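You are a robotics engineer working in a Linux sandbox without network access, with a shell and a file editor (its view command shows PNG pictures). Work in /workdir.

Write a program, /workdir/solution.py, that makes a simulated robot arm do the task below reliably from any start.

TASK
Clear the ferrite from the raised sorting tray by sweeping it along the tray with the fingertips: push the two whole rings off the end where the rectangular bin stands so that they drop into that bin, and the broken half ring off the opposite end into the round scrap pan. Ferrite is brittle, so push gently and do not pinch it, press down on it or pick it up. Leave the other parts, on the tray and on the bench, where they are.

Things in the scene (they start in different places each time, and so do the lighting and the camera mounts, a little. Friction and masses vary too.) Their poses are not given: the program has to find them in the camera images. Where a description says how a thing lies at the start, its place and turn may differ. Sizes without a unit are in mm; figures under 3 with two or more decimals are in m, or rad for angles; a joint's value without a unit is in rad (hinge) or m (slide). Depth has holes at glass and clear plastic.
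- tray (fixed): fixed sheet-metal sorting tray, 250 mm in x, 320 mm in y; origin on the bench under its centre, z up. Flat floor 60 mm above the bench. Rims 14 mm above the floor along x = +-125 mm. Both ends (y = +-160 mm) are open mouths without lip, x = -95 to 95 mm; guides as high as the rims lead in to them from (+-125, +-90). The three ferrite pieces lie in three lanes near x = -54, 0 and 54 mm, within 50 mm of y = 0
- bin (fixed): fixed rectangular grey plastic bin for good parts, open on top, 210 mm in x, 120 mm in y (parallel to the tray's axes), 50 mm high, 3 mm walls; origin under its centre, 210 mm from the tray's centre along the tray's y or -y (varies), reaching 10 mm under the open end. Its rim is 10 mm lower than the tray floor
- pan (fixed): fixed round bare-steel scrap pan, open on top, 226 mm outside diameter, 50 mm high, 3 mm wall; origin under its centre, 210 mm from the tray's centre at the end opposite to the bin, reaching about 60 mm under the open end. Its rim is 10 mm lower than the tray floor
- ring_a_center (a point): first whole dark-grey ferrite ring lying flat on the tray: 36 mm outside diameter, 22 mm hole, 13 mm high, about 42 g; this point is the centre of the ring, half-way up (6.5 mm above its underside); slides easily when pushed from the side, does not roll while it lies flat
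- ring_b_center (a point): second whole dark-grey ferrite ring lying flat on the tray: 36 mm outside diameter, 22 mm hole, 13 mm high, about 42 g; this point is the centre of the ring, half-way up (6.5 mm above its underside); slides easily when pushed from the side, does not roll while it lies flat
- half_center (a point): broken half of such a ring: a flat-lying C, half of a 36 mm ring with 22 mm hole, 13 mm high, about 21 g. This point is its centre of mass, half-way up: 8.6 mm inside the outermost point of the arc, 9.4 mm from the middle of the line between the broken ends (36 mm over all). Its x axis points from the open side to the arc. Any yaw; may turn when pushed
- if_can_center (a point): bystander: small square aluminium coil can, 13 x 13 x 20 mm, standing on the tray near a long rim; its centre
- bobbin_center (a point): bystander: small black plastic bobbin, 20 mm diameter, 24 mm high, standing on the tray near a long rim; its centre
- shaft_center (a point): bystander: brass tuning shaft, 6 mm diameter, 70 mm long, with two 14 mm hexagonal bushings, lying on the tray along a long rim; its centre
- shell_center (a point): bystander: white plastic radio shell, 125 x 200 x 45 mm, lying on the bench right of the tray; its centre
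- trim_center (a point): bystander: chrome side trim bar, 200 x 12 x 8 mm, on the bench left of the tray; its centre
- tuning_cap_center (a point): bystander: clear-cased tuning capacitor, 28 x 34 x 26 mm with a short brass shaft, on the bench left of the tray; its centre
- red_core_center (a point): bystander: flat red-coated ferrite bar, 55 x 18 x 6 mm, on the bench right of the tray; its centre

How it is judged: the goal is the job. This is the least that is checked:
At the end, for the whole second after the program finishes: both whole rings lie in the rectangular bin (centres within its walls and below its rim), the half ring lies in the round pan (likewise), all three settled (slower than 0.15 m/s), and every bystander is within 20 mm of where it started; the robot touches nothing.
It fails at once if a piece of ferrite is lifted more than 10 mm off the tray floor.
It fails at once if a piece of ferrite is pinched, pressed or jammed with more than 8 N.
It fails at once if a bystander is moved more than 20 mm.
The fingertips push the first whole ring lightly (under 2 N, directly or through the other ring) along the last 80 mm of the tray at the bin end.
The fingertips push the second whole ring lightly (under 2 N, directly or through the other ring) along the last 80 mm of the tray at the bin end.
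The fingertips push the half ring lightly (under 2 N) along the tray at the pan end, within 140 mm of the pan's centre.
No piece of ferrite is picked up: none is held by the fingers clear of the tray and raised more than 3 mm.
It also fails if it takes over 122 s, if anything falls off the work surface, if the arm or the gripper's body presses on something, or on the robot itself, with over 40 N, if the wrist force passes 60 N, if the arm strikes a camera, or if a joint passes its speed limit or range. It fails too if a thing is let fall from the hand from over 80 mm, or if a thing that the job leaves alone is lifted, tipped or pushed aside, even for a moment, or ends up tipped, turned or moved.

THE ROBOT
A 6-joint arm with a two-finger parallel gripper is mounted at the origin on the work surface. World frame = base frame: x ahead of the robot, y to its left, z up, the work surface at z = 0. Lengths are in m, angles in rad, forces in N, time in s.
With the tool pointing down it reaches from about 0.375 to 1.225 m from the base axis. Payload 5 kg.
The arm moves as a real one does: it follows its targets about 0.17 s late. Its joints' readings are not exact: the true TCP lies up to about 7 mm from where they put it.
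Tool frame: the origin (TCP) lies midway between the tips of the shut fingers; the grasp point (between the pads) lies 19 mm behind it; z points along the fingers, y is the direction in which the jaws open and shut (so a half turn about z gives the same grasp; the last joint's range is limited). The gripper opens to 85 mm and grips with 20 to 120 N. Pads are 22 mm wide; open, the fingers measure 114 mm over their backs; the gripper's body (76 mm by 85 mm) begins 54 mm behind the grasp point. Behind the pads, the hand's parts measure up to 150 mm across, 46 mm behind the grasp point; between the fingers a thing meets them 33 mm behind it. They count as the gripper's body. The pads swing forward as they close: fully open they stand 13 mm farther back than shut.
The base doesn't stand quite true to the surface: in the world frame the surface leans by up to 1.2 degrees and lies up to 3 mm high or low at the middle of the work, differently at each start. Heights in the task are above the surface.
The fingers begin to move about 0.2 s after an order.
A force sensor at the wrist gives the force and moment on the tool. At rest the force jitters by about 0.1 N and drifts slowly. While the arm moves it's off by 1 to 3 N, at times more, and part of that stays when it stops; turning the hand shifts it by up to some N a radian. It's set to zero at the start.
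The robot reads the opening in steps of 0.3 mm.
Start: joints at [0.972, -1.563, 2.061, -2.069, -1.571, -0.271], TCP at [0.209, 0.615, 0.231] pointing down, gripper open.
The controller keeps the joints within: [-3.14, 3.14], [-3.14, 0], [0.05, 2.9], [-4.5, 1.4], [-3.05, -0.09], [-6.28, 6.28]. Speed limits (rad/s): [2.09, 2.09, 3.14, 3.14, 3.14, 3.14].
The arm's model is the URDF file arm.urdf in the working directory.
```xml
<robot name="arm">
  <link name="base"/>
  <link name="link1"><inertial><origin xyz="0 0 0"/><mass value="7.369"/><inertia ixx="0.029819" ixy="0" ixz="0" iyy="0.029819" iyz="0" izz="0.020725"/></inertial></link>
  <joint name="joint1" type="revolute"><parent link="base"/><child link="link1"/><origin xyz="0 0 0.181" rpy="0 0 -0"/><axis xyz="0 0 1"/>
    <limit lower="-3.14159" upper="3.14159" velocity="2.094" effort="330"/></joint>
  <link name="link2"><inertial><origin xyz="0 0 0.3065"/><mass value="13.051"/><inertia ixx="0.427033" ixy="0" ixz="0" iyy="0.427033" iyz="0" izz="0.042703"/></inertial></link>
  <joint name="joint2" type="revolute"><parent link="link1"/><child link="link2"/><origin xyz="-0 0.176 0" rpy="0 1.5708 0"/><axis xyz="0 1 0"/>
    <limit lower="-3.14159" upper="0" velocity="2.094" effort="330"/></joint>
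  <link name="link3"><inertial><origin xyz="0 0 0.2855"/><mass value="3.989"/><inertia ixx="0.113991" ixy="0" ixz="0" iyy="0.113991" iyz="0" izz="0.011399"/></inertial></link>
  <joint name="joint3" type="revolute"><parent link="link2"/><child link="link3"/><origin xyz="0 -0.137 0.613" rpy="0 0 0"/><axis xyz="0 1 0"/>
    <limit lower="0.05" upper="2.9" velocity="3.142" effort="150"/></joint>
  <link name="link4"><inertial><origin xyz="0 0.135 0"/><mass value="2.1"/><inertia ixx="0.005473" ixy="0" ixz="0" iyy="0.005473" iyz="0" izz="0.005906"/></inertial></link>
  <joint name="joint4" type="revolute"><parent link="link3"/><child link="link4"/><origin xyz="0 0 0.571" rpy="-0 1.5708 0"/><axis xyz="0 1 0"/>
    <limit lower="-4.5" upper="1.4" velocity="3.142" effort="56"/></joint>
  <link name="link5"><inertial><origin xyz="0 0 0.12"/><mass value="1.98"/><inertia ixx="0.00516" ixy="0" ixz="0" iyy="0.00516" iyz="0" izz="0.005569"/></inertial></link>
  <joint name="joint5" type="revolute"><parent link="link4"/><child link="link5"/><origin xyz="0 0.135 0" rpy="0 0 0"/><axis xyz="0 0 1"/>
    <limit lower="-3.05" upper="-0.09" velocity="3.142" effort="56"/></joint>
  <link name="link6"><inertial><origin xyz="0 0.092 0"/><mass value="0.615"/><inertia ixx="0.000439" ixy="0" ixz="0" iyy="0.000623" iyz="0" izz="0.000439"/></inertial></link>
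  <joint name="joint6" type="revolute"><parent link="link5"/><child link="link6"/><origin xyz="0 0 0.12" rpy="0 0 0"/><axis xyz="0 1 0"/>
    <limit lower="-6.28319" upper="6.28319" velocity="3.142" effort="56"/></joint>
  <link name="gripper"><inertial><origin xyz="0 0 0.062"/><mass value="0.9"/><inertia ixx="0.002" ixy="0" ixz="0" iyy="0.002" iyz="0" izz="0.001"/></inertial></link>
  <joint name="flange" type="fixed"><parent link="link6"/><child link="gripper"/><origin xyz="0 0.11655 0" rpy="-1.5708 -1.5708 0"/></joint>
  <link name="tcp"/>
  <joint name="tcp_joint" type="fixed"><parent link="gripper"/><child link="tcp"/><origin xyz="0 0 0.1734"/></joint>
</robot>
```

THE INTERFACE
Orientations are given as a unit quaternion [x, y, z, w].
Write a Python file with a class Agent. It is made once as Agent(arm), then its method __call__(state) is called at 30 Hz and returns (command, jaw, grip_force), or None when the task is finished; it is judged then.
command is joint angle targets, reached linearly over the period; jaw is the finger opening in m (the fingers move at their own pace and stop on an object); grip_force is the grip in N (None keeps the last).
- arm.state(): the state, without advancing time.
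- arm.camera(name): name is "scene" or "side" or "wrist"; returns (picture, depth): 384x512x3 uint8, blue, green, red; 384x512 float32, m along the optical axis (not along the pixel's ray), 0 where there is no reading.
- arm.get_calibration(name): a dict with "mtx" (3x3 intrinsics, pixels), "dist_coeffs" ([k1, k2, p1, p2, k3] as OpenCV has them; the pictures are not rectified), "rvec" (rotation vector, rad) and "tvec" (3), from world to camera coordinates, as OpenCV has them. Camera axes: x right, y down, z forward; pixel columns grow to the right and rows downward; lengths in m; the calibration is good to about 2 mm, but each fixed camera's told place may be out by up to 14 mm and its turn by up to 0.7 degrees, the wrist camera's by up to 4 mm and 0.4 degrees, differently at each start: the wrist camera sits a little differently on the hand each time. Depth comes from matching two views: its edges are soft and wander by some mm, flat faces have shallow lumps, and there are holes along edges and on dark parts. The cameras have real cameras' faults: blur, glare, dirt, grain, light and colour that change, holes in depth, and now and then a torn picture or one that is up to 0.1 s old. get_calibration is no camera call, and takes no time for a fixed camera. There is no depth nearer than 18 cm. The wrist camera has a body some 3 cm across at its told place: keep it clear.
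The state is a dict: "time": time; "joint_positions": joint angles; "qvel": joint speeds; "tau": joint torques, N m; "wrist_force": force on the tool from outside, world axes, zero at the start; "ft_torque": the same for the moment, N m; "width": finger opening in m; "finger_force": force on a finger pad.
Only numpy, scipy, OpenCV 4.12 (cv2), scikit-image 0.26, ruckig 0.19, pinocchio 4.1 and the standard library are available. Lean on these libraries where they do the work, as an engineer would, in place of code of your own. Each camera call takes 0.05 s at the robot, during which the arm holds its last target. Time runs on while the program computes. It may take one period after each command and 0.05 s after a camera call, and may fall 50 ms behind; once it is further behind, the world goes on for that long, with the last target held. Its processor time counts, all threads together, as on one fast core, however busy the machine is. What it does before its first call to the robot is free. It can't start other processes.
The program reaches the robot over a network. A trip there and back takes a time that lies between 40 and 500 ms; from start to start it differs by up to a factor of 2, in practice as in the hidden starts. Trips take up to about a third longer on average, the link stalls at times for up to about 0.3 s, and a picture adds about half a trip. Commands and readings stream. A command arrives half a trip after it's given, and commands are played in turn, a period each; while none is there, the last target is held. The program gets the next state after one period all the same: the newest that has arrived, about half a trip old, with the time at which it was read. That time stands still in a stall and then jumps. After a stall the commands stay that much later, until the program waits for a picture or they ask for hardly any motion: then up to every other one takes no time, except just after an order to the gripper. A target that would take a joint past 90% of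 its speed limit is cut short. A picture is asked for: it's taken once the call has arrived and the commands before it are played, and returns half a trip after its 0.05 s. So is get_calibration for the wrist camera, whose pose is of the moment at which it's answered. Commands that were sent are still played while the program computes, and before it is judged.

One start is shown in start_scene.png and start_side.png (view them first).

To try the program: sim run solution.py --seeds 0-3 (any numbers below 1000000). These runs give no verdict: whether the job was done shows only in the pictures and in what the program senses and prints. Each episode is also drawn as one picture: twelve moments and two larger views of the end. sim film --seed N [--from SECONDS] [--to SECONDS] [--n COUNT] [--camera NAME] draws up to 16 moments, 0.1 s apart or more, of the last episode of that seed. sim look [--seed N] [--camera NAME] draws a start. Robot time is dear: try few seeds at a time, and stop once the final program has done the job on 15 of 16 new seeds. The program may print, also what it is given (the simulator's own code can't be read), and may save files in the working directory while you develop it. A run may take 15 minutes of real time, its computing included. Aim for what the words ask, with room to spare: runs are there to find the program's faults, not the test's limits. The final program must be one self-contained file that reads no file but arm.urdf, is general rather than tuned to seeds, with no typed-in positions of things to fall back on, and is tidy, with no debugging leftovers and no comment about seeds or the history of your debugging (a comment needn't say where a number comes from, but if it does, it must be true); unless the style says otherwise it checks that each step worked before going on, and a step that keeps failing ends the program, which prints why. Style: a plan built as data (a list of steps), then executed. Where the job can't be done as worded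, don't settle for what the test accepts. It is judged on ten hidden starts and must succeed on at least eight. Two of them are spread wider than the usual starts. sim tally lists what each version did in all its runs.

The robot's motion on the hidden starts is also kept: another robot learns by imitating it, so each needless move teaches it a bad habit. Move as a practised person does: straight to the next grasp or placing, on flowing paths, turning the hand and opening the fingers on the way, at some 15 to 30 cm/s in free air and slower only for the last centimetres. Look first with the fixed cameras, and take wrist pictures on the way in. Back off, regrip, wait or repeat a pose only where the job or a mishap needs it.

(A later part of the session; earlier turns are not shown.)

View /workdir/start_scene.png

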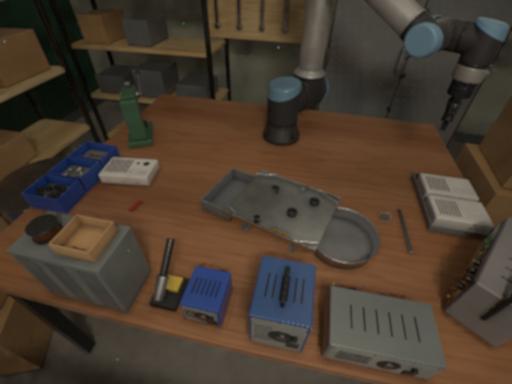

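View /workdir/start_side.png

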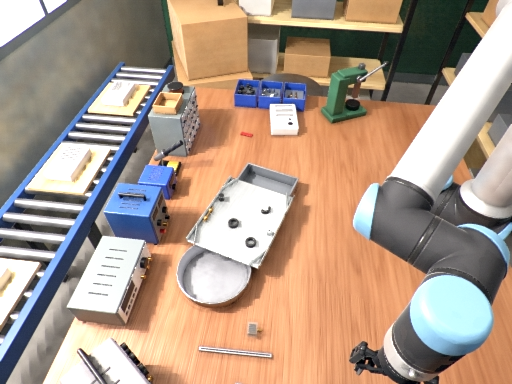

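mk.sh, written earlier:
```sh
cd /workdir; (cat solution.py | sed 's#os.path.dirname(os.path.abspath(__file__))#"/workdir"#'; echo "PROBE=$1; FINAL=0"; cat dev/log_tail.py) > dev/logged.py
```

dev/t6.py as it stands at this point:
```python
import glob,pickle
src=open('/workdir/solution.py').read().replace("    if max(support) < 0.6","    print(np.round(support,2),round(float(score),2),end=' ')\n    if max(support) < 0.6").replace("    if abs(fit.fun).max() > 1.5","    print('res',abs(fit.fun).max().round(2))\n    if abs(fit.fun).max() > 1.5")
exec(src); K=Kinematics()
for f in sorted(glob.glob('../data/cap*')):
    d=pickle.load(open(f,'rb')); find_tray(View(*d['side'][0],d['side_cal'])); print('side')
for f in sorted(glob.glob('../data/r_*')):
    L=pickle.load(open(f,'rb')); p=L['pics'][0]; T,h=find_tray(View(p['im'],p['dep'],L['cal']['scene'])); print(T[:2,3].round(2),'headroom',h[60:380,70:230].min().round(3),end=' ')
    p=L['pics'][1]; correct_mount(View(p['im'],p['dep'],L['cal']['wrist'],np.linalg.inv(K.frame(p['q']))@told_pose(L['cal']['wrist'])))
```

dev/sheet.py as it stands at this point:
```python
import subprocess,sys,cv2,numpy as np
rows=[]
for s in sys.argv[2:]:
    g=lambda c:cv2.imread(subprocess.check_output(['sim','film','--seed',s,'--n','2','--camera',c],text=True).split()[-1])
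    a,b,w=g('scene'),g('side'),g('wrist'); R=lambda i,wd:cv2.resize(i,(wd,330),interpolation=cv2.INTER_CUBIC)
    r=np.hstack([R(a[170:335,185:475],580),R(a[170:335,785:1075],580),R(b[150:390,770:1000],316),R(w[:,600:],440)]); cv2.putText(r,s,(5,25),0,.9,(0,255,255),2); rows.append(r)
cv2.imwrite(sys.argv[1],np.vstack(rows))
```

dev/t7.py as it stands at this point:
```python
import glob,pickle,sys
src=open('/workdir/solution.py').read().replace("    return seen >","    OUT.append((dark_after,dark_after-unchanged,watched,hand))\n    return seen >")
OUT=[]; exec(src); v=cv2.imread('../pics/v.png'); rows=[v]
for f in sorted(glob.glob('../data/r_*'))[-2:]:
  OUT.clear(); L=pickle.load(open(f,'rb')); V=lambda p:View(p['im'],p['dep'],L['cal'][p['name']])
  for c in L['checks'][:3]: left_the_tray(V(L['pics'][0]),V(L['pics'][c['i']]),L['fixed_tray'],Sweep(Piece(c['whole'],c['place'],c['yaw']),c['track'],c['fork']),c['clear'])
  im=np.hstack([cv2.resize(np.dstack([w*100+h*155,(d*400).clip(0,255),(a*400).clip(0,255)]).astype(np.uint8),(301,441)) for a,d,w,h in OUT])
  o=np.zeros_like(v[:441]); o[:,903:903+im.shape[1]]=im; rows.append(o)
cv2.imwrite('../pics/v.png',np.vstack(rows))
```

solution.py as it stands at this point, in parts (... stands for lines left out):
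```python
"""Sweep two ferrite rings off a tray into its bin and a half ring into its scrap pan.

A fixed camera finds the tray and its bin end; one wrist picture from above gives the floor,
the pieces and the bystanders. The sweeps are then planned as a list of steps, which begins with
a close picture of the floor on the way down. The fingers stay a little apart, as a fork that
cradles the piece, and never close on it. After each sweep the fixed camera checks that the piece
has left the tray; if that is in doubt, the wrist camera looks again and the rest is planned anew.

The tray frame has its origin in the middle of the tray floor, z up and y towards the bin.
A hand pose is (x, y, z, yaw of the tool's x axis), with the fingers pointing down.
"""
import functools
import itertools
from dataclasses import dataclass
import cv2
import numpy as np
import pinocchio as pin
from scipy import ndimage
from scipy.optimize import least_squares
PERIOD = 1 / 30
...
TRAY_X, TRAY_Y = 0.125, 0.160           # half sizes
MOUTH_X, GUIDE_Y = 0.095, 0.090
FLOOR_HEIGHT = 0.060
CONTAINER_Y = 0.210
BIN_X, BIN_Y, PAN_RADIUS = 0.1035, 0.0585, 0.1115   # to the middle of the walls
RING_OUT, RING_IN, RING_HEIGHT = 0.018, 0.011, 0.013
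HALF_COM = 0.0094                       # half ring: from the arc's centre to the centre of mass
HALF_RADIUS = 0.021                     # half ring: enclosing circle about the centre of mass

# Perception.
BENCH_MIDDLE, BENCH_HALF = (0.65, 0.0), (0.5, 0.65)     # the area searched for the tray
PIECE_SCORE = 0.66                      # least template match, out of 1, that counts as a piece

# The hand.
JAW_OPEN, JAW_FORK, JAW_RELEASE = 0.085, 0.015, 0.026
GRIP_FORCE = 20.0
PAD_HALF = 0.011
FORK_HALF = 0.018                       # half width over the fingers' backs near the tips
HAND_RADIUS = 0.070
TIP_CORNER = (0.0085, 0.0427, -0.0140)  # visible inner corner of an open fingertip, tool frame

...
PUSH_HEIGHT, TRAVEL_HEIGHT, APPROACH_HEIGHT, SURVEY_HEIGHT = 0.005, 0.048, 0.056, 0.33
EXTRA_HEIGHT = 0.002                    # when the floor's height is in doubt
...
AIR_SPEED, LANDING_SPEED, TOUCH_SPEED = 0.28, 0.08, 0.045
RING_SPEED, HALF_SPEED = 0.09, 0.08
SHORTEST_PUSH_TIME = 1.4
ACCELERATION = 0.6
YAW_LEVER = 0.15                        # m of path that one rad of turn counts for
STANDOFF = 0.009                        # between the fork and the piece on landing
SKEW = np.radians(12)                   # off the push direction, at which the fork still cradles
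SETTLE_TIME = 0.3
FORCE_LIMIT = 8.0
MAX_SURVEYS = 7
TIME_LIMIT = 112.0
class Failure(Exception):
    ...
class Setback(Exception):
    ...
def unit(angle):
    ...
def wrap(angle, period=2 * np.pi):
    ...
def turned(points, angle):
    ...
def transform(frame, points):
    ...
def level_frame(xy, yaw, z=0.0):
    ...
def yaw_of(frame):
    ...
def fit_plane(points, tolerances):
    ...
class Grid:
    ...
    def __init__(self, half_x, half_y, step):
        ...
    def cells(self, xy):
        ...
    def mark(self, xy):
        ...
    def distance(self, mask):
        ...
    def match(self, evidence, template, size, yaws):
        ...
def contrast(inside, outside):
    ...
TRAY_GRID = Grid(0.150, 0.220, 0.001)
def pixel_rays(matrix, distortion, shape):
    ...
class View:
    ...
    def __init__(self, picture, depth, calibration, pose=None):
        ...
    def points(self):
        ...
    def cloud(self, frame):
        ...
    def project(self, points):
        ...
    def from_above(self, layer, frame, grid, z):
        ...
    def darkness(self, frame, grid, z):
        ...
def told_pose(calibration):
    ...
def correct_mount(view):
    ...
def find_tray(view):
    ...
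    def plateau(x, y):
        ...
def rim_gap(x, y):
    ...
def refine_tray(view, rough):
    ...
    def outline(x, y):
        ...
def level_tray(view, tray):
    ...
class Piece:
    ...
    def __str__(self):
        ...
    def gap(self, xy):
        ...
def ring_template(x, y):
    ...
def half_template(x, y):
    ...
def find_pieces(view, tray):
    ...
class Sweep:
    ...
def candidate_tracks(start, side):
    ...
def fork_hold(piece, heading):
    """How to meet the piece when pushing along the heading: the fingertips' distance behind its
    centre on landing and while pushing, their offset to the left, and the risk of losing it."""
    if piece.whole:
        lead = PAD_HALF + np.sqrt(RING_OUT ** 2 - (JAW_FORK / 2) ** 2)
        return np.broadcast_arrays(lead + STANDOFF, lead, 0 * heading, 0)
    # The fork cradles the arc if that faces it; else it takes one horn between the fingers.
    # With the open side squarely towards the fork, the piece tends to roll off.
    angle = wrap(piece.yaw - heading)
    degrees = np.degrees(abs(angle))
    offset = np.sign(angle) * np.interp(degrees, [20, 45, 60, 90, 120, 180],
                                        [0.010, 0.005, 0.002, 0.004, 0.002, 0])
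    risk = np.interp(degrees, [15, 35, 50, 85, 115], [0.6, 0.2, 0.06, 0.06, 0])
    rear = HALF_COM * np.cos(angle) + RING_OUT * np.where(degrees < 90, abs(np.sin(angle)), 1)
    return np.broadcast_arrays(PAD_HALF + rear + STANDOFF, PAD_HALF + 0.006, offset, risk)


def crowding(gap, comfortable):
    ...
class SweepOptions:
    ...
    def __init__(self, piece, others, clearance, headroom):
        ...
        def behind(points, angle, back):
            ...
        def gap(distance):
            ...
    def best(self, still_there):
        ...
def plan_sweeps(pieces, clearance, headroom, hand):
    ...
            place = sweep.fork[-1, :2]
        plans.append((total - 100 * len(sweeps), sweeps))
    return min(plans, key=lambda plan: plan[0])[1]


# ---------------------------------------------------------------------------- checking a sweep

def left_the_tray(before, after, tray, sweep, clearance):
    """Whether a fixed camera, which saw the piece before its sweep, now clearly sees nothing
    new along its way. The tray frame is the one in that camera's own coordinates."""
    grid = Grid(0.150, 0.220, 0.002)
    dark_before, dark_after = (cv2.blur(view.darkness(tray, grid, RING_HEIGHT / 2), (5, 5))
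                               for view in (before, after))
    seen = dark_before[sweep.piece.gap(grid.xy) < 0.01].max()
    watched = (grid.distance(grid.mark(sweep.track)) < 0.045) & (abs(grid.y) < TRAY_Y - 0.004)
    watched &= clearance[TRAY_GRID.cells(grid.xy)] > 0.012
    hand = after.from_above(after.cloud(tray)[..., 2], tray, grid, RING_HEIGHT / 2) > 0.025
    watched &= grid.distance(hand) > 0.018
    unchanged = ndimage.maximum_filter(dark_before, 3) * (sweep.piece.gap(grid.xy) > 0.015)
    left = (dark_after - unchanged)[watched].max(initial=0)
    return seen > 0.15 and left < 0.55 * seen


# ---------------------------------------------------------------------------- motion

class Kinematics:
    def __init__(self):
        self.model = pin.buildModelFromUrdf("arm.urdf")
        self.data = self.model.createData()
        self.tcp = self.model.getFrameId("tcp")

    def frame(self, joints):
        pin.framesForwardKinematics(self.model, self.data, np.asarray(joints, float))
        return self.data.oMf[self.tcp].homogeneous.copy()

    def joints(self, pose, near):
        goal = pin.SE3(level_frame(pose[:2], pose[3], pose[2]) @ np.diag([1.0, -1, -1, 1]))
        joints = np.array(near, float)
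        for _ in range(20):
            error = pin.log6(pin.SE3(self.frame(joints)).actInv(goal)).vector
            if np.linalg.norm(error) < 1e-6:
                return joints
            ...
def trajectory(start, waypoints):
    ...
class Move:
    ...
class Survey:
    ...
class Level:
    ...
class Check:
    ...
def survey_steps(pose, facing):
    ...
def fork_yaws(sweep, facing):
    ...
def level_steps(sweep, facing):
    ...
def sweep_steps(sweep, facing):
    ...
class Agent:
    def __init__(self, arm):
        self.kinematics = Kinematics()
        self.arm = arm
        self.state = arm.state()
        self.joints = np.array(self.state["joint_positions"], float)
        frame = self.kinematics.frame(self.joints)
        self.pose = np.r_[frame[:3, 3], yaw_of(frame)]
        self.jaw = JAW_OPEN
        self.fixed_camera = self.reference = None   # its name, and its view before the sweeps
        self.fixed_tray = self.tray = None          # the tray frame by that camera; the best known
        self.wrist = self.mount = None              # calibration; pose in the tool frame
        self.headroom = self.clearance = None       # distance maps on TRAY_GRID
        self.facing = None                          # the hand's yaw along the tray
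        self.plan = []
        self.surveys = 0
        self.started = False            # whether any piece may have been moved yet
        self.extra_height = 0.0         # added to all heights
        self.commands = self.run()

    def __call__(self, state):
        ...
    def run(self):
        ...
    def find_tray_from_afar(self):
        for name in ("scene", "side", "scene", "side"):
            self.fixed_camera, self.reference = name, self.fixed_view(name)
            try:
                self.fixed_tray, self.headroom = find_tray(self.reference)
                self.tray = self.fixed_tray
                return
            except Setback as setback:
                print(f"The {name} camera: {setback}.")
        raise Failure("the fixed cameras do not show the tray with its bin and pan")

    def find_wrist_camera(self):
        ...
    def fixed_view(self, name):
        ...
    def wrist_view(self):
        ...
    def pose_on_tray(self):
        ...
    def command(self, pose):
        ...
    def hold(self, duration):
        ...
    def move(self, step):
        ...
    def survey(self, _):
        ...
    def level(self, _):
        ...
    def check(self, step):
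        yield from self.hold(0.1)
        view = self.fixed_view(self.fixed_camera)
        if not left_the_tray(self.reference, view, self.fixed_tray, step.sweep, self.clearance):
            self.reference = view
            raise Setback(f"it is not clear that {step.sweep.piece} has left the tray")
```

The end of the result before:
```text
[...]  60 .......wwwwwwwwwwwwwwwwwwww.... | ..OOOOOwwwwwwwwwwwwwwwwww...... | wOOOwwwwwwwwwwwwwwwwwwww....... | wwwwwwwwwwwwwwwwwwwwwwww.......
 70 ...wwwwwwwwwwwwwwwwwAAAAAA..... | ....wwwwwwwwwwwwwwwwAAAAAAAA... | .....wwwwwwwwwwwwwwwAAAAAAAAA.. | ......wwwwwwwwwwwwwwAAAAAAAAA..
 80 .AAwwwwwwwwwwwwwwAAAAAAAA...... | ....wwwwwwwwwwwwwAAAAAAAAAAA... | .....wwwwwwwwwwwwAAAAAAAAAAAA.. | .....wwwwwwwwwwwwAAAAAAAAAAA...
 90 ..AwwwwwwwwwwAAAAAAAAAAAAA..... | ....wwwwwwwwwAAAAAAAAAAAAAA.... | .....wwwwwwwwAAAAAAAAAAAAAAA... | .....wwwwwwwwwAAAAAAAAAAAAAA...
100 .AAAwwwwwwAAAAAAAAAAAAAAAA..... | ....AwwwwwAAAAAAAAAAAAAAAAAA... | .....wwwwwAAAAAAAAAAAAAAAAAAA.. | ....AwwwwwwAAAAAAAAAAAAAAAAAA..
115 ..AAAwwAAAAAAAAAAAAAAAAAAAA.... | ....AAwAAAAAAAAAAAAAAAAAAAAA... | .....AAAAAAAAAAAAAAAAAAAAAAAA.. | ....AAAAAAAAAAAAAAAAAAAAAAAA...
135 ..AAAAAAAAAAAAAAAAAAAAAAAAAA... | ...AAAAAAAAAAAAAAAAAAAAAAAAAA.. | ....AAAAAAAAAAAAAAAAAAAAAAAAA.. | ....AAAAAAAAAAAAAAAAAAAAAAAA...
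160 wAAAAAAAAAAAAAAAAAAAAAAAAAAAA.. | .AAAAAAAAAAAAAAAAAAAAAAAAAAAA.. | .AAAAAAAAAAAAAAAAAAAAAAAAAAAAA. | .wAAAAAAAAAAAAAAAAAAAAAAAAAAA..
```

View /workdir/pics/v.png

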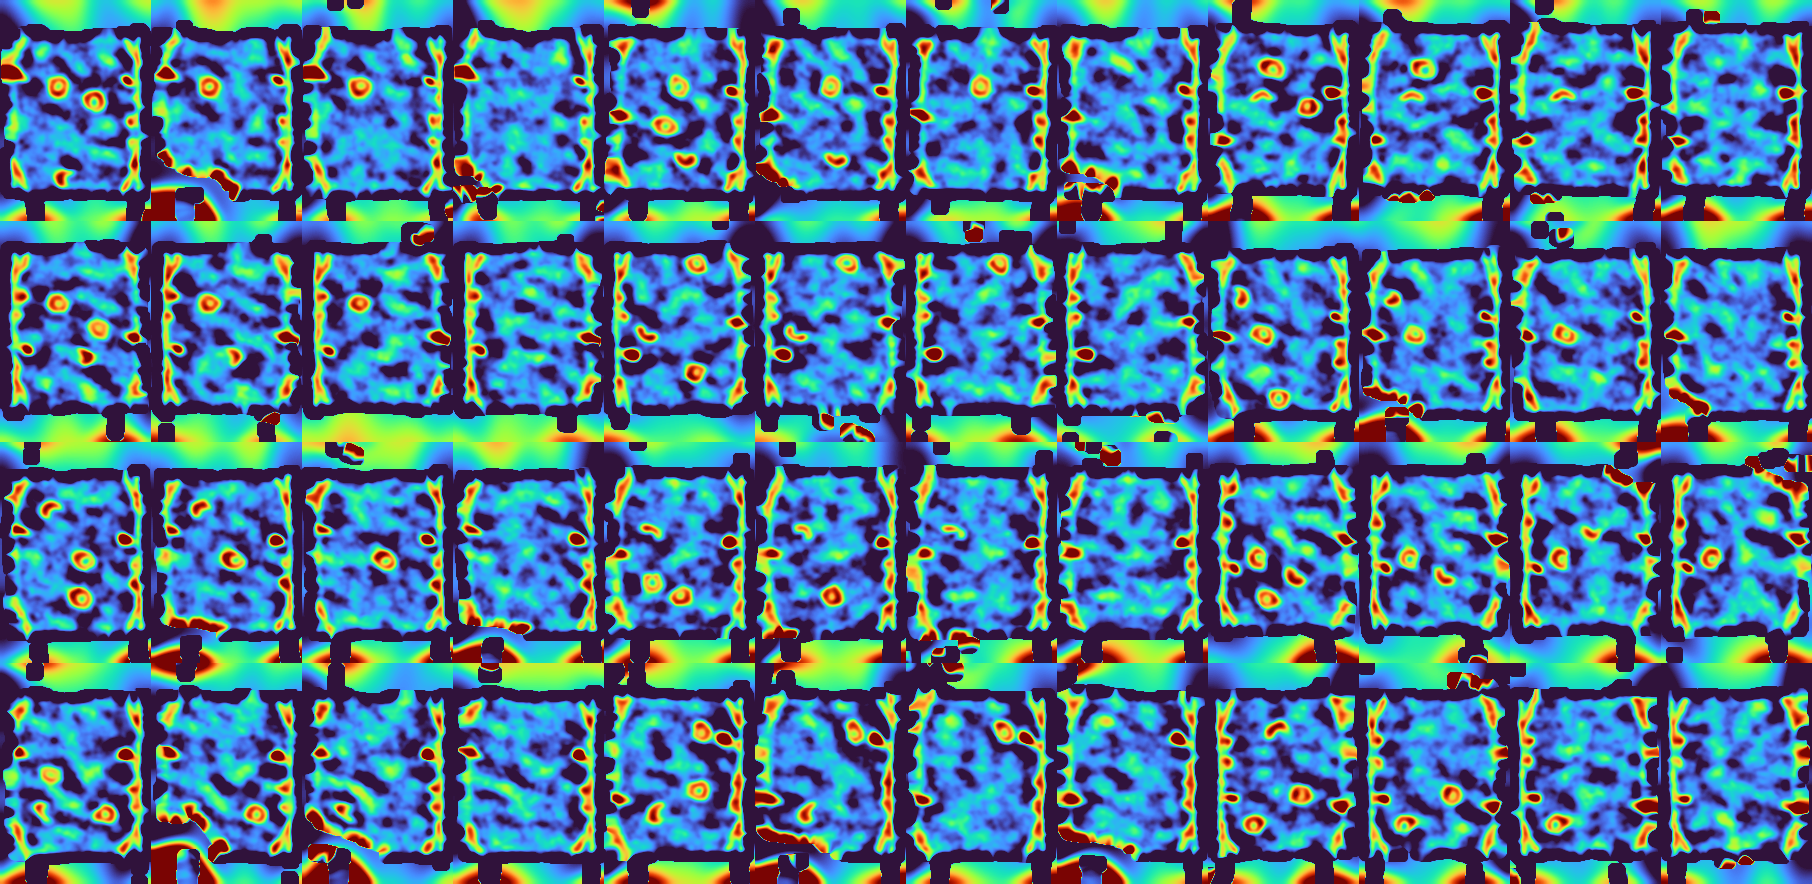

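```bash
cd /workdir; python3 - <<'E'
s=open('solution.py').read()
a=s.index("def left_the_tray"); b=s.index("# ------",a)
s=s[:a]+'''def left_the_tray(before, after, tray, sweep, clearance):
    """Whether a fixed camera sees nothing new along the piece's way: neither a bump, nor a dark
    spot that is a little raised. The tray frame is the one that this camera found."""
    grid = Grid(0.150, 0.220, 0.002)
    elsewhere = sweep.piece.gap(grid.xy) > 0.015

    def heights(view):
        return view.from_above(view.cloud(tray)[..., 2], tray, grid, RING_HEIGHT / 2)

    def relief(view):
        height = heights(view)
        valid = abs(height - 0.004) < 0.02
        near, wide = (cv2.GaussianBlur(np.where(valid, height, 0), (0, 0), sigma)
                      / (cv2.GaussianBlur(valid.astype(np.float32), (0, 0), sigma) + 1e-6)
                      for sigma in (2, 14))
        return (near - wide).clip(0)

    def darkness(view):
        return cv2.blur(view.darkness(tray, grid, RING_HEIGHT / 2), (5, 5))

    bump, dark = (cue(after) - ndimage.maximum_filter(cue(before), 5) * elsewhere
                  for cue in (relief, darkness))
    watched = (grid.distance(grid.mark(sweep.track)) < 0.045) & (abs(grid.y) < TRAY_Y - 0.004)
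    watched &= grid.distance(heights(after) > 0.025) > 0.018        # not behind the hand
    room = clearance[TRAY_GRID.cells(grid.xy)]
    found = ((bump > 0.0043) & (room > 0.025)) | ((bump > 0.002) & (dark > 0.22) & (room > 0.012))
    return not (found & watched).any()


'''+s[b:]
s=s.replace("0.085, 0.015, 0.026","0.085, 0.016, 0.026")
a=s.index("    # The fork cradles the arc if"); b=s.index("    rear = HALF_COM")
s=s[:a]+'''    # The fork cradles the arc if that faces it; else it takes one horn between the fingers. The
    # piece tends to roll off with its open side to the fork, or when a horn meets a fingertip.
    angle = wrap(piece.yaw - heading)
    degrees = np.degrees(abs(angle))
    offset = np.sign(angle) * np.interp(degrees, [25, 45, 60, 83, 83.1, 115, 180],
                                        [0.010, 0.0055, 0, -0.003, 0.006, 0.002, 0])
    risk = np.interp(degrees, [15, 35, 45, 68, 78, 90, 105, 120],
                     [0.6, 0.2, 0.06, 0.06, 0.2, 0.2, 0.03, 0])
'''+s[b:]
s=s.replace('f"it is not clear that {step.sweep.piece} has left the tray"','f"{step.sweep.piece} seems not to have left the tray"')
open('solution.py','w').write(s)
E
cd dev; cat > t9.py <<'E'
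import glob,pickle,sys,time
exec(open('/workdir/solution.py').read().replace("    return not (found","    print('(%.1f %.2f)'%(bump[watched&(room>.025)].max()*1e3,(dark*(bump>.002))[watched&(room>.012)].max()),end='')\n    return not (found"))
for f in sorted(glob.glob('../data/r_*'))[-int(sys.argv[1]):]:
  L=pickle.load(open(f,'rb')); V=lambda p:View(p['im'],p['dep'],L['cal'][p['name']]); t=time.time()
  SW=[(Sweep(Piece(c['whole'],c['place'],c['yaw']),c['track'],c['fork']),c) for c in L['checks']]
  print([left_the_tray(V(L['pics'][0]),V(L['pics'][c['i']]),L['fixed_tray'],w,c['clear']) for w,c in SW],end='   not yet swept: ')
  # a picture taken before the piece's sweep must raise the alarm
  print([left_the_tray(V(L['pics'][0]),V(L['pics'][SW[0][1]['i']]),L['fixed_tray'],w,c['clear']) for w,c in SW[1:3]],'finger',round(max(x[0]['finger_force'] for x in L['tr']),2))
E
python3 t9.py 99; python3 plantest.py 1 0.055
```

```text
(1.9 -0.00)(2.5 0.03)(2.5 0.00)[True, True, True]   not yet swept: (8.8 0.46)(6.2 0.54)[False, False] finger 23.77
(2.1 0.00)(1.7 -0.00)(2.1 0.00)[True, True, True]   not yet swept: (2.1 -0.00)(7.2 0.42)[True, False] finger 25.56
(1.5 -0.00)(2.1 0.00)(3.1 0.00)[True, True, True]   not yet swept: (8.3 0.48)(6.0 0.51)[False, False] finger 0.16
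(2.3 -0.00)(2.6 0.00)(2.4 0.00)[True, True, True]   not yet swept: (8.1 0.53)(6.2 0.52)[False, False] finger 0.07
(1.8 0.00)(2.7 0.00)(2.7 0.00)[True, True, True]   not yet swept: (7.9 0.30)(7.8 0.35)[False, False] finger 0.17
(1.5 -0.00)(0.8 -0.00)(2.4 0.00)[True, True, True]   not yet swept: (6.9 0.48)(6.6 0.57)[False, False] finger 0.21
(1.7 0.00)(1.8 -0.00)(2.0 -0.00)[True, True, True]   not yet swept: (8.1 0.44)(6.4 0.51)[False, False] finger 0.25
(1.8 -0.00)(2.2 0.01)(2.4 0.01)[True, True, True]   not yet swept: (8.3 0.56)(9.5 0.58)[False, False] finger 0.11
(2.2 0.00)(2.9 0.01)(1.7 -0.00)[True, True, True]   not yet swept: (8.3 0.58)(5.8 0.47)[False, False] finger 0.1
(1.9 -0.00)(5.5 0.54)(2.0 0.02)(2.9 0.00)[True, False, True, True]   not yet swept: (7.7 0.47)(2.1 0.01)[False, True] finger 0.11
(2.7 0.00)(1.5 0.00)(1.6 -0.00)[True, True, True]   not yet swept: (7.0 0.29)(11.0 0.02)[False, False] finger 0.09
(2.4 0.00)(2.2 0.01)(2.8 0.08)[True, True, True]   not yet swept: (7.7 0.47)(7.1 0.52)[False, False] finger 0.16
(2.3 0.00)(2.5 0.00)(3.3 0.00)[True, True, True]   not yet swept: (8.5 0.01)(8.4 0.03)[False, False] finger 0.17
incomplete 2
[[  2.4   5.4   0.    0. ]
 [  5.9  11.2  30.9   0. ]
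 [ 10.   12.5  43.6   0. ]
 [ 12.   13.4  46.7   0. ]
 [ 14.2  15.4  56.8   4.4]
 [ 19.5  18.  111.   18.8]
 [ 30.6  42.6 156.7  52.7]
 [ 49.9  76.1 179.6  82.6]]
```

```bash
cd /workdir; python3 - <<'E'
s=open('solution.py').read()
s=s.replace("def left_the_tray(before, after, tray, sweep, clearance):","def left_the_tray(before, after, tray, sweeps, clearance):")
s=s.replace('''    """Whether a fixed camera sees nothing new along the piece's way: neither a bump, nor a dark
    spot that is a little raised. The tray frame is the one that this camera found."""''','''    """Whether a fixed camera sees nothing new along the last of the sweeps made: neither a bump,
    nor a dark spot that is a little raised. The tray frame is the one that this camera found."""''')
s=s.replace("elsewhere = sweep.piece.gap(grid.xy) > 0.015","elsewhere = np.all([sweep.piece.gap(grid.xy) > 0.015 for sweep in sweeps], axis=0)")
s=s.replace("    watched = (grid.distance(grid.mark(sweep.track)) < 0.045) & (abs(grid.y) < TRAY_Y - 0.004)\n","    watched = (grid.distance(grid.mark(sweeps[-1].track)) < 0.045) & (abs(grid.y) < TRAY_Y - 0.004)\n")
s=s.replace("""        if not left_the_tray(self.reference, view, self.fixed_tray, step.sweep, self.clearance):
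            self.reference = view
""","""        self.swept.append(step.sweep)
        if not left_the_tray(self.reference, view, self.fixed_tray, self.swept, self.clearance):
""").replace("        self.surveys = 0\n","        self.swept = []\n        self.surveys = 0\n")
s=s.replace("has left the tray; if that is in doubt, the wrist camera","has left the tray; if it has not, the wrist camera")
open('solution.py','w').write(s)
E
sed -i "s/L\['fixed_tray'\],w,c\['clear'\]) for w,c in SW\],/L['fixed_tray'],[x[0] for x in SW[:i+1]],c['clear']) for i,(w,c) in enumerate(SW)],/; /not yet/!{/before the piece/d}; s/L\['fixed_tray'\],w,c/L['fixed_tray'],[w],c/" dev/t9.py
sh dev/mk.sh 0; sim run dev/logged.py --seeds 109-110 | grep -v drawn; cd dev; python3 t9.py 13 | sed 's/not yet.*finger/finger/'
```

```text
seed 109: ran (24.17 s, 0.25 s of it while the program computed)
  peaks (forces smoothed over 0.04 s; joint_speed as a share of its limit): {'wrist_N': 1.77, 'joint_speed': 0.26}
  printed:
      sweep the half ring [-14. -92.] head [-78. -78.] exit [ 0.   -0.16] rel -44
      sweep a ring [37. 37.] head [90. 90.] exit [0.037 0.16 ] 
      sweep a ring [-57.  99.] head [74. 74.] exit [-0.04  0.16] 
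      level -0.61
    Done: no ferrite is left on the tray.
    /workdir/data/r_1799218942.255.pkl
seed 110: ran (26.21 s, 0.28 s of it while the program computed)
  peaks (forces smoothed over 0.04 s; joint_speed as a share of its limit): {'wrist_N': 0.91, 'joint_speed': 0.38}
  printed:
      sweep a ring [40. 35.] head [90. 90.] exit [0.04 0.16] 
      sweep the half ring [-41.  77.] head [-60. -82.] exit [ 0.   -0.16] rel -108
      sweep a ring [ 47. -80.] head [92. 92.] exit [0.04 0.16] 
      level -3.6
    Done: no ferrite is left on the tray.
    /workdir/data/r_1799218945.872.pkl
2 run
(1.5 -0.00)(2.1 0.00)(3.1 0.00)[True, True, True]   finger 0.16
(2.3 -0.00)(2.6 0.00)(2.5 0.01)[True, True, True]   finger 0.07
(1.8 0.00)(2.7 0.00)(2.7 0.01)[True, True, True]   finger 0.17
(1.5 -0.00)(0.8 -0.00)(2.4 0.00)[True, True, True]   finger 0.21
(1.7 0.00)(1.8 -0.00)(2.0 0.00)[True, True, True]   finger 0.25
(1.8 -0.00)(2.2 0.01)(2.4 0.01)[True, True, True]   finger 0.11
(2.2 0.00)(2.9 0.01)(1.7 -0.00)[True, True, True]   finger 0.1
(1.9 -0.00)(5.5 0.54)(2.0 0.02)(2.9 0.00)[True, False, True, True]   finger 0.11
(2.7 0.00)(1.5 0.00)(3.5 0.00)[True, True, True]   finger 0.09
(2.4 0.00)(2.2 0.01)(2.8 0.08)[True, True, True]   finger 0.16
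(2.3 0.00)(2.5 0.00)(3.3 0.00)[True, True, True]   finger 0.17
(2.0 0.00)(2.4 0.00)(3.5 0.00)[True, True, True]   finger 0.08
(1.7 -0.00)(2.5 0.00)(2.4 0.00)[True, True, True]   finger 0.29
```

```bash
cd /workdir; awk 'length>101' solution.py; sed -i 's/a\[170:335,185:475\]/a[160:345,150:480]/; s/a\[170:335,785:1075\]/a[160:345,750:1080]/' dev/sheet.py; for r in 200-203 204-207; do sim run solution.py --seeds $r | grep -v -e drawn -e printed; done; python3 dev/sheet.py pics/s1.png 200 201 202 203; python3 dev/sheet.py pics/s2.png 204 205 206 207
```

View /workdir/pics/s1.png

View /workdir/pics/s2.png

```text
seed 200: ran (23.07 s, 0.22 s of it while the program computed)
  peaks (forces smoothed over 0.04 s; joint_speed as a share of its limit): {'wrist_N': 1.01, 'joint_speed': 0.26}
    Done: no ferrite is left on the tray.
seed 201: ran (27.92 s, 0.34 s of it while the program computed)
  peaks (forces smoothed over 0.04 s; joint_speed as a share of its limit): {'wrist_N': 2.09, 'joint_speed': 0.3}
    Looking again: a ring seems not to have left the tray.
    Done: no ferrite is left on the tray.
seed 202: ran (27.71 s, 0.25 s of it while the program computed)
  peaks (forces smoothed over 0.04 s; joint_speed as a share of its limit): {'wrist_N': 0.94, 'joint_speed': 0.31}
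    Done: no ferrite is left on the tray.
seed 203: ran (29.62 s, 0.36 s of it while the program computed)
  peaks (forces smoothed over 0.04 s; joint_speed as a share of its limit): {'wrist_N': 1.99, 'joint_speed': 0.32}
    Looking again: a ring seems not to have left the tray.
    Done: no ferrite is left on the tray.
4 run
seed 204: ran (28.91 s, 0.25 s of it while the program computed)
  peaks (forces smoothed over 0.04 s; joint_speed as a share of its limit): {'wrist_N': 0.96, 'joint_speed': 0.31}
    Done: no ferrite is left on the tray.
seed 205: ran (29.82 s, 0.26 s of it while the program computed)
  peaks (forces smoothed over 0.04 s; joint_speed as a share of its limit): {'wrist_N': 1.17, 'joint_speed': 0.27}
    Done: no ferrite is left on the tray.
seed 206: ran (23.71 s, 0.26 s of it while the program computed)
  peaks (forces smoothed over 0.04 s; joint_speed as a share of its limit): {'wrist_N': 1.0, 'joint_speed': 0.32}
    Done: no ferrite is left on the tray.
seed 207: ran (28.3 s, 0.28 s of it while the program computed)
  peaks (forces smoothed over 0.04 s; joint_speed as a share of its limit): {'wrist_N': 0.89, 'joint_speed': 0.33}
    Done: no ferrite is left on the tray.
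4 run
```

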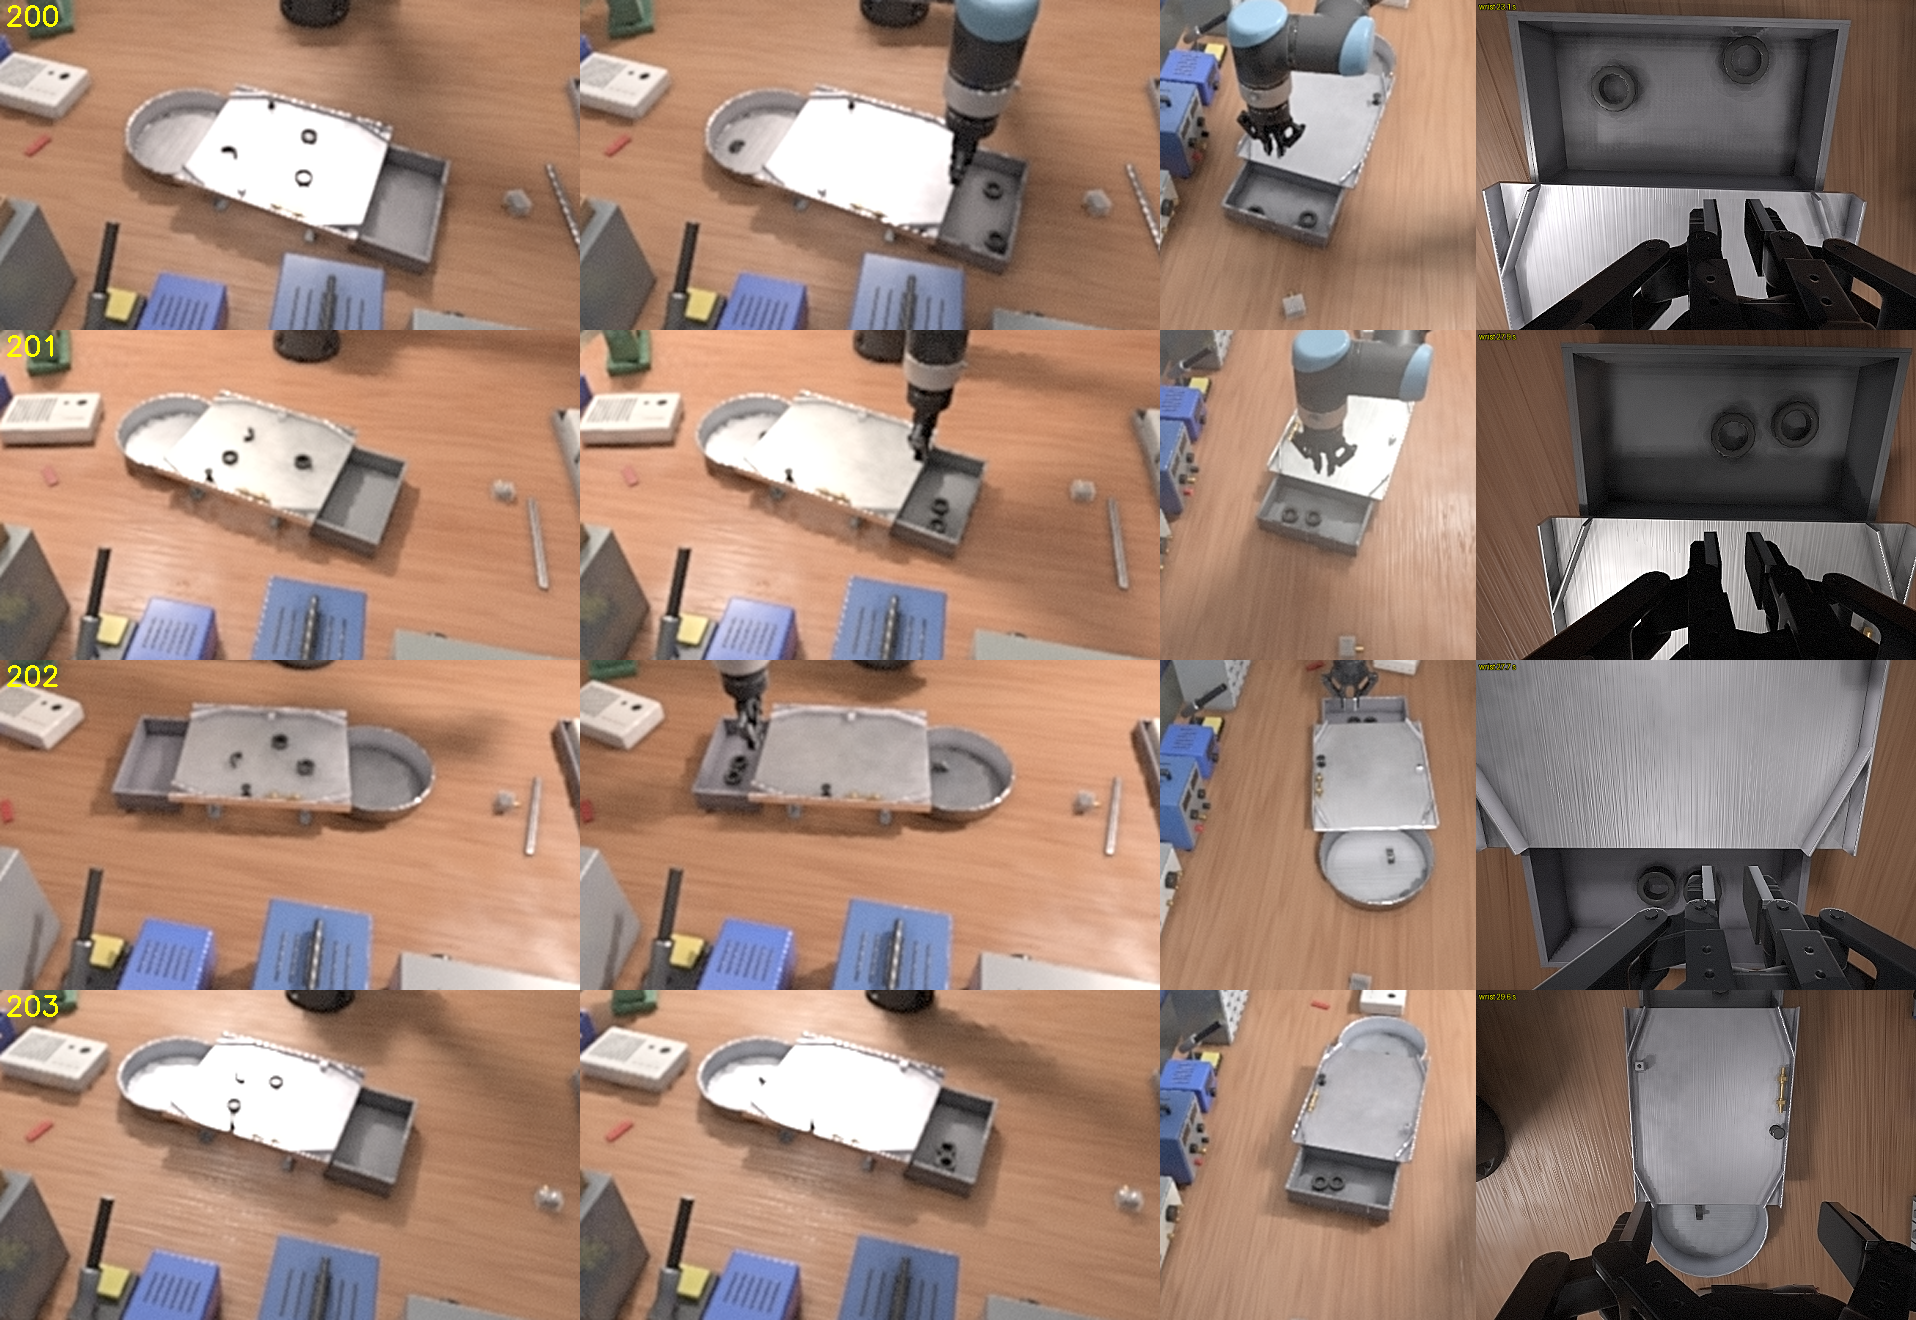

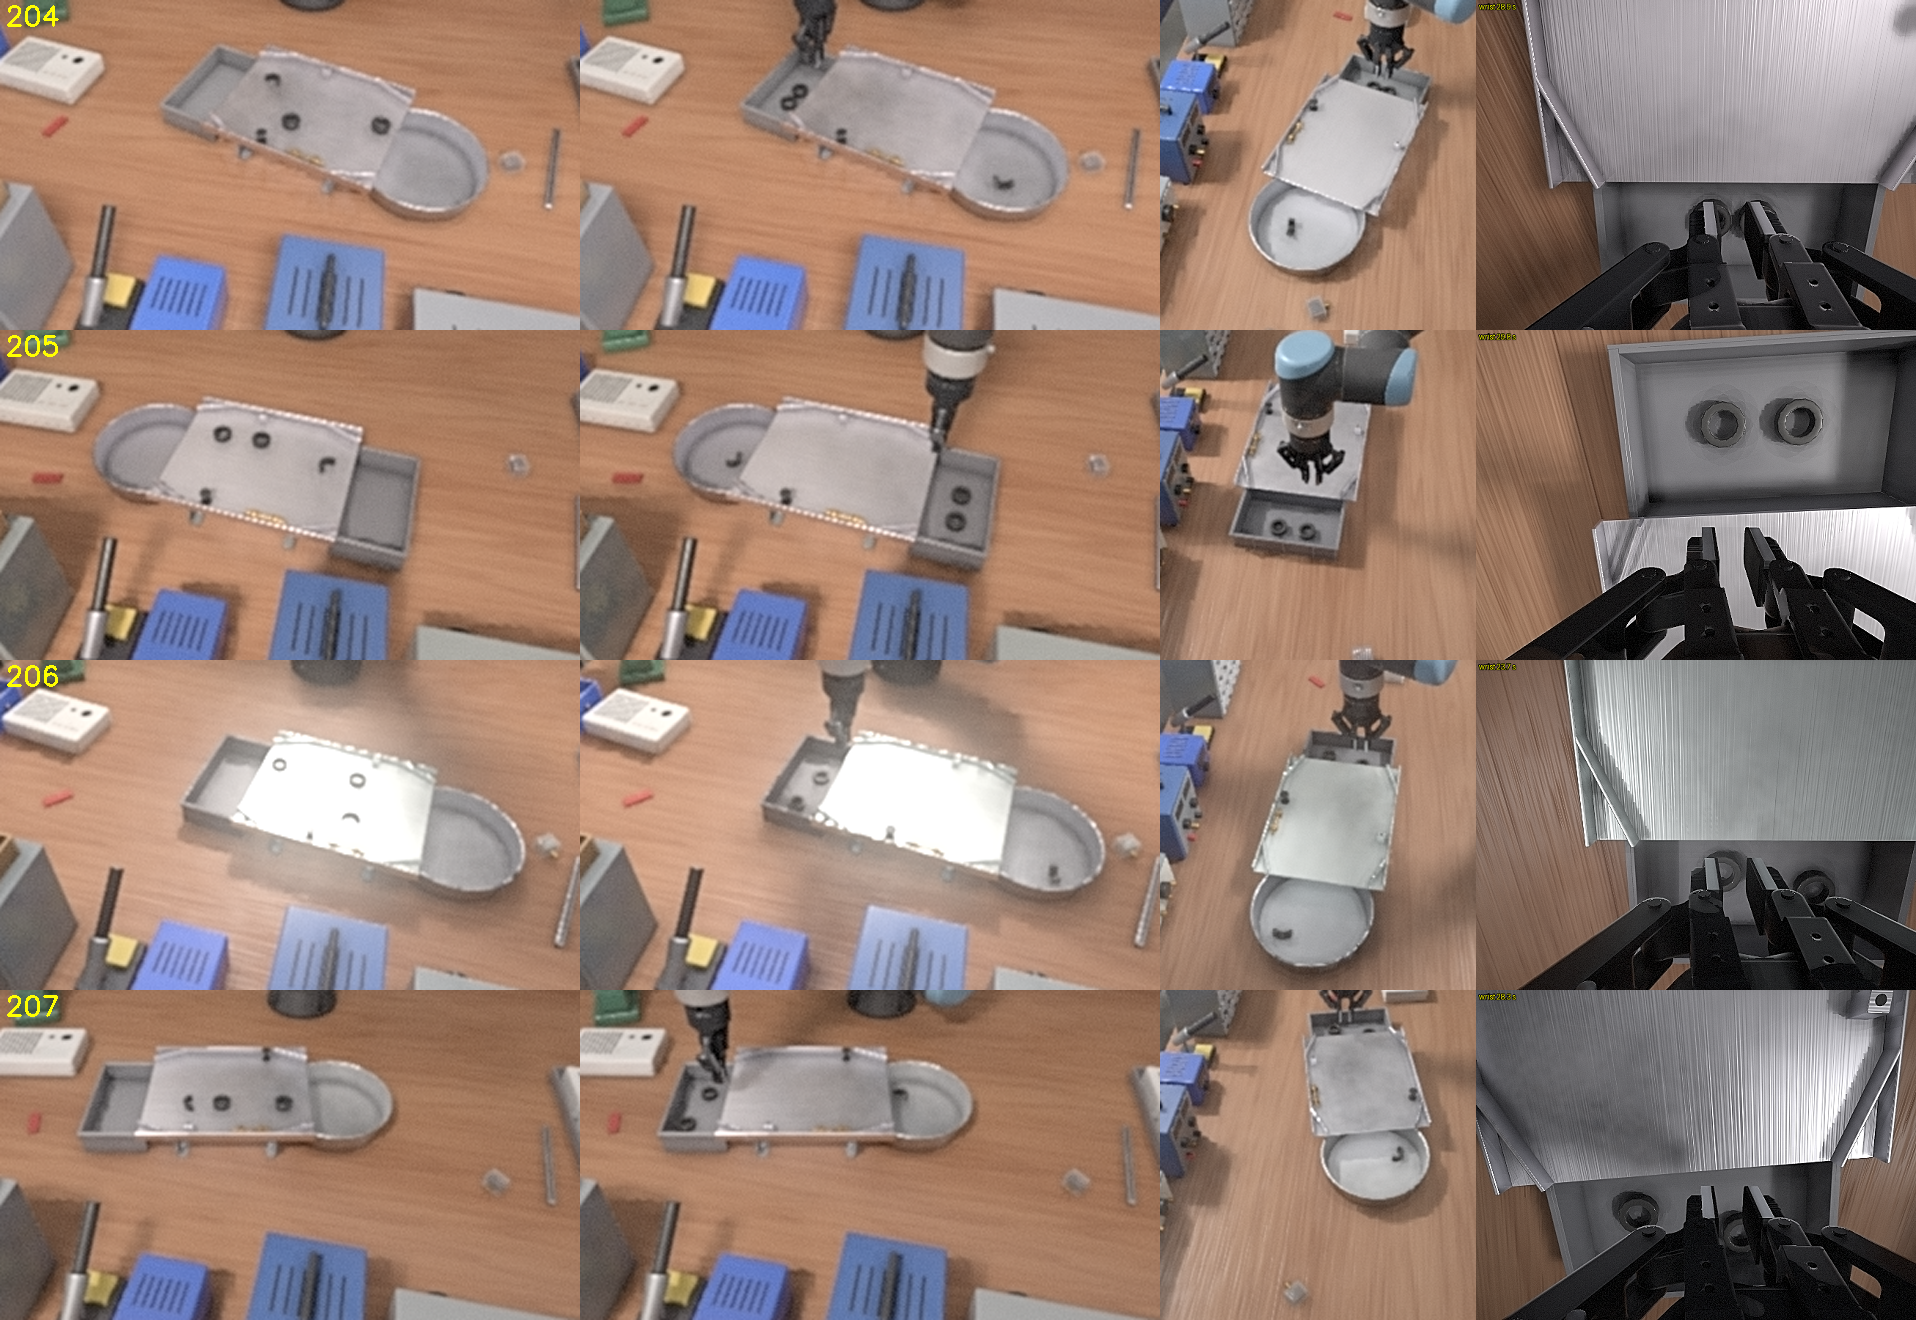

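```bash
cd /workdir; for s in 201 203; do sim run dev/logged.py --seeds $s | grep -v drawn; done; cd dev; cat > t10.py <<'E'
import glob,pickle,sys
OUT=[]
exec(open('/workdir/solution.py').read().replace("    return not (found","    OUT.append((bump,dark,watched&(room>.012),watched&(room>.025),found&watched))\n    return not (found"))
rows=[]
for f in sorted(glob.glob('../data/r_*'))[-2:]:
  L=pickle.load(open(f,'rb')); V=lambda p:View(p['im'],p['dep'],L['cal'][p['name']]); OUT.clear()
  SW=[(Sweep(Piece(c['whole'],c['place'],c['yaw']),c['track'],c['fork']),c) for c in L['checks']]
  print([left_the_tray(V(L['pics'][0]),V(L['pics'][c['i']]),L['fixed_tray'],[x[0] for x in SW[:i+1]],c['clear']) for i,(w,c) in enumerate(SW)])
  row=[]
  for (b,d,w1,w2,fo),(_,c) in zip(OUT[:3],SW):
    p=L['pics'][c['i']]; o=np.nan_to_num(np.dstack([V(p).from_above(p['im'][...,k],L['fixed_tray'],TRAY_GRID,.006) for k in range(3)])).astype(np.uint8)
    m=np.dstack([w1*70+w2*70,(b*4e4).clip(0,255),(d*400).clip(0,255)]).astype(np.uint8); m[fo]=255
    row+=[o,cv2.resize(m,(301,441),interpolation=0)]
  rows.append(np.hstack(row))
cv2.imwrite('../pics/v.png',np.vstack(rows))
E
python3 t10.py
```

View /workdir/pics/v.png

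```text
seed 201: ran (23.36 s, 0.33 s of it while the program computed)
  peaks (forces smoothed over 0.04 s; joint_speed as a share of its limit): {'wrist_N': 0.94, 'joint_speed': 0.3}
  printed:
      sweep the half ring [-31. -35.] head [-90. -90.] exit [-0.031 -0.16 ] rel -167
      sweep a ring [ 44. -42.] head [90. 90.] exit [0.044 0.16 ] 
      sweep a ring [-4. 90.] head [90. 90.] exit [-0.004  0.16 ] 
      level -1.26
    Done: no ferrite is left on the tray.
    /workdir/data/r_1799219407.376.pkl
1 run
seed 203: ran (29.64 s, 0.43 s of it while the program computed)
  peaks (forces smoothed over 0.04 s; joint_speed as a share of its limit): {'wrist_N': 1.99, 'joint_speed': 0.31}
  printed:
      sweep a ring [-32.   3.] head [72. 72.] exit [0.02 0.16] 
      sweep the half ring [-13. -69.] head [-90. -90.] exit [-0.013 -0.16 ] rel 64
      sweep a ring [ 58. -45.] head [95. 95.] exit [0.04 0.16] 
      level -2.97
    Looking again: a ring seems not to have left the tray.
    Done: no ferrite is left on the tray.
    /workdir/data/r_1799219541.835.pkl
1 run
[True, True, True]
[True, True, False]
```

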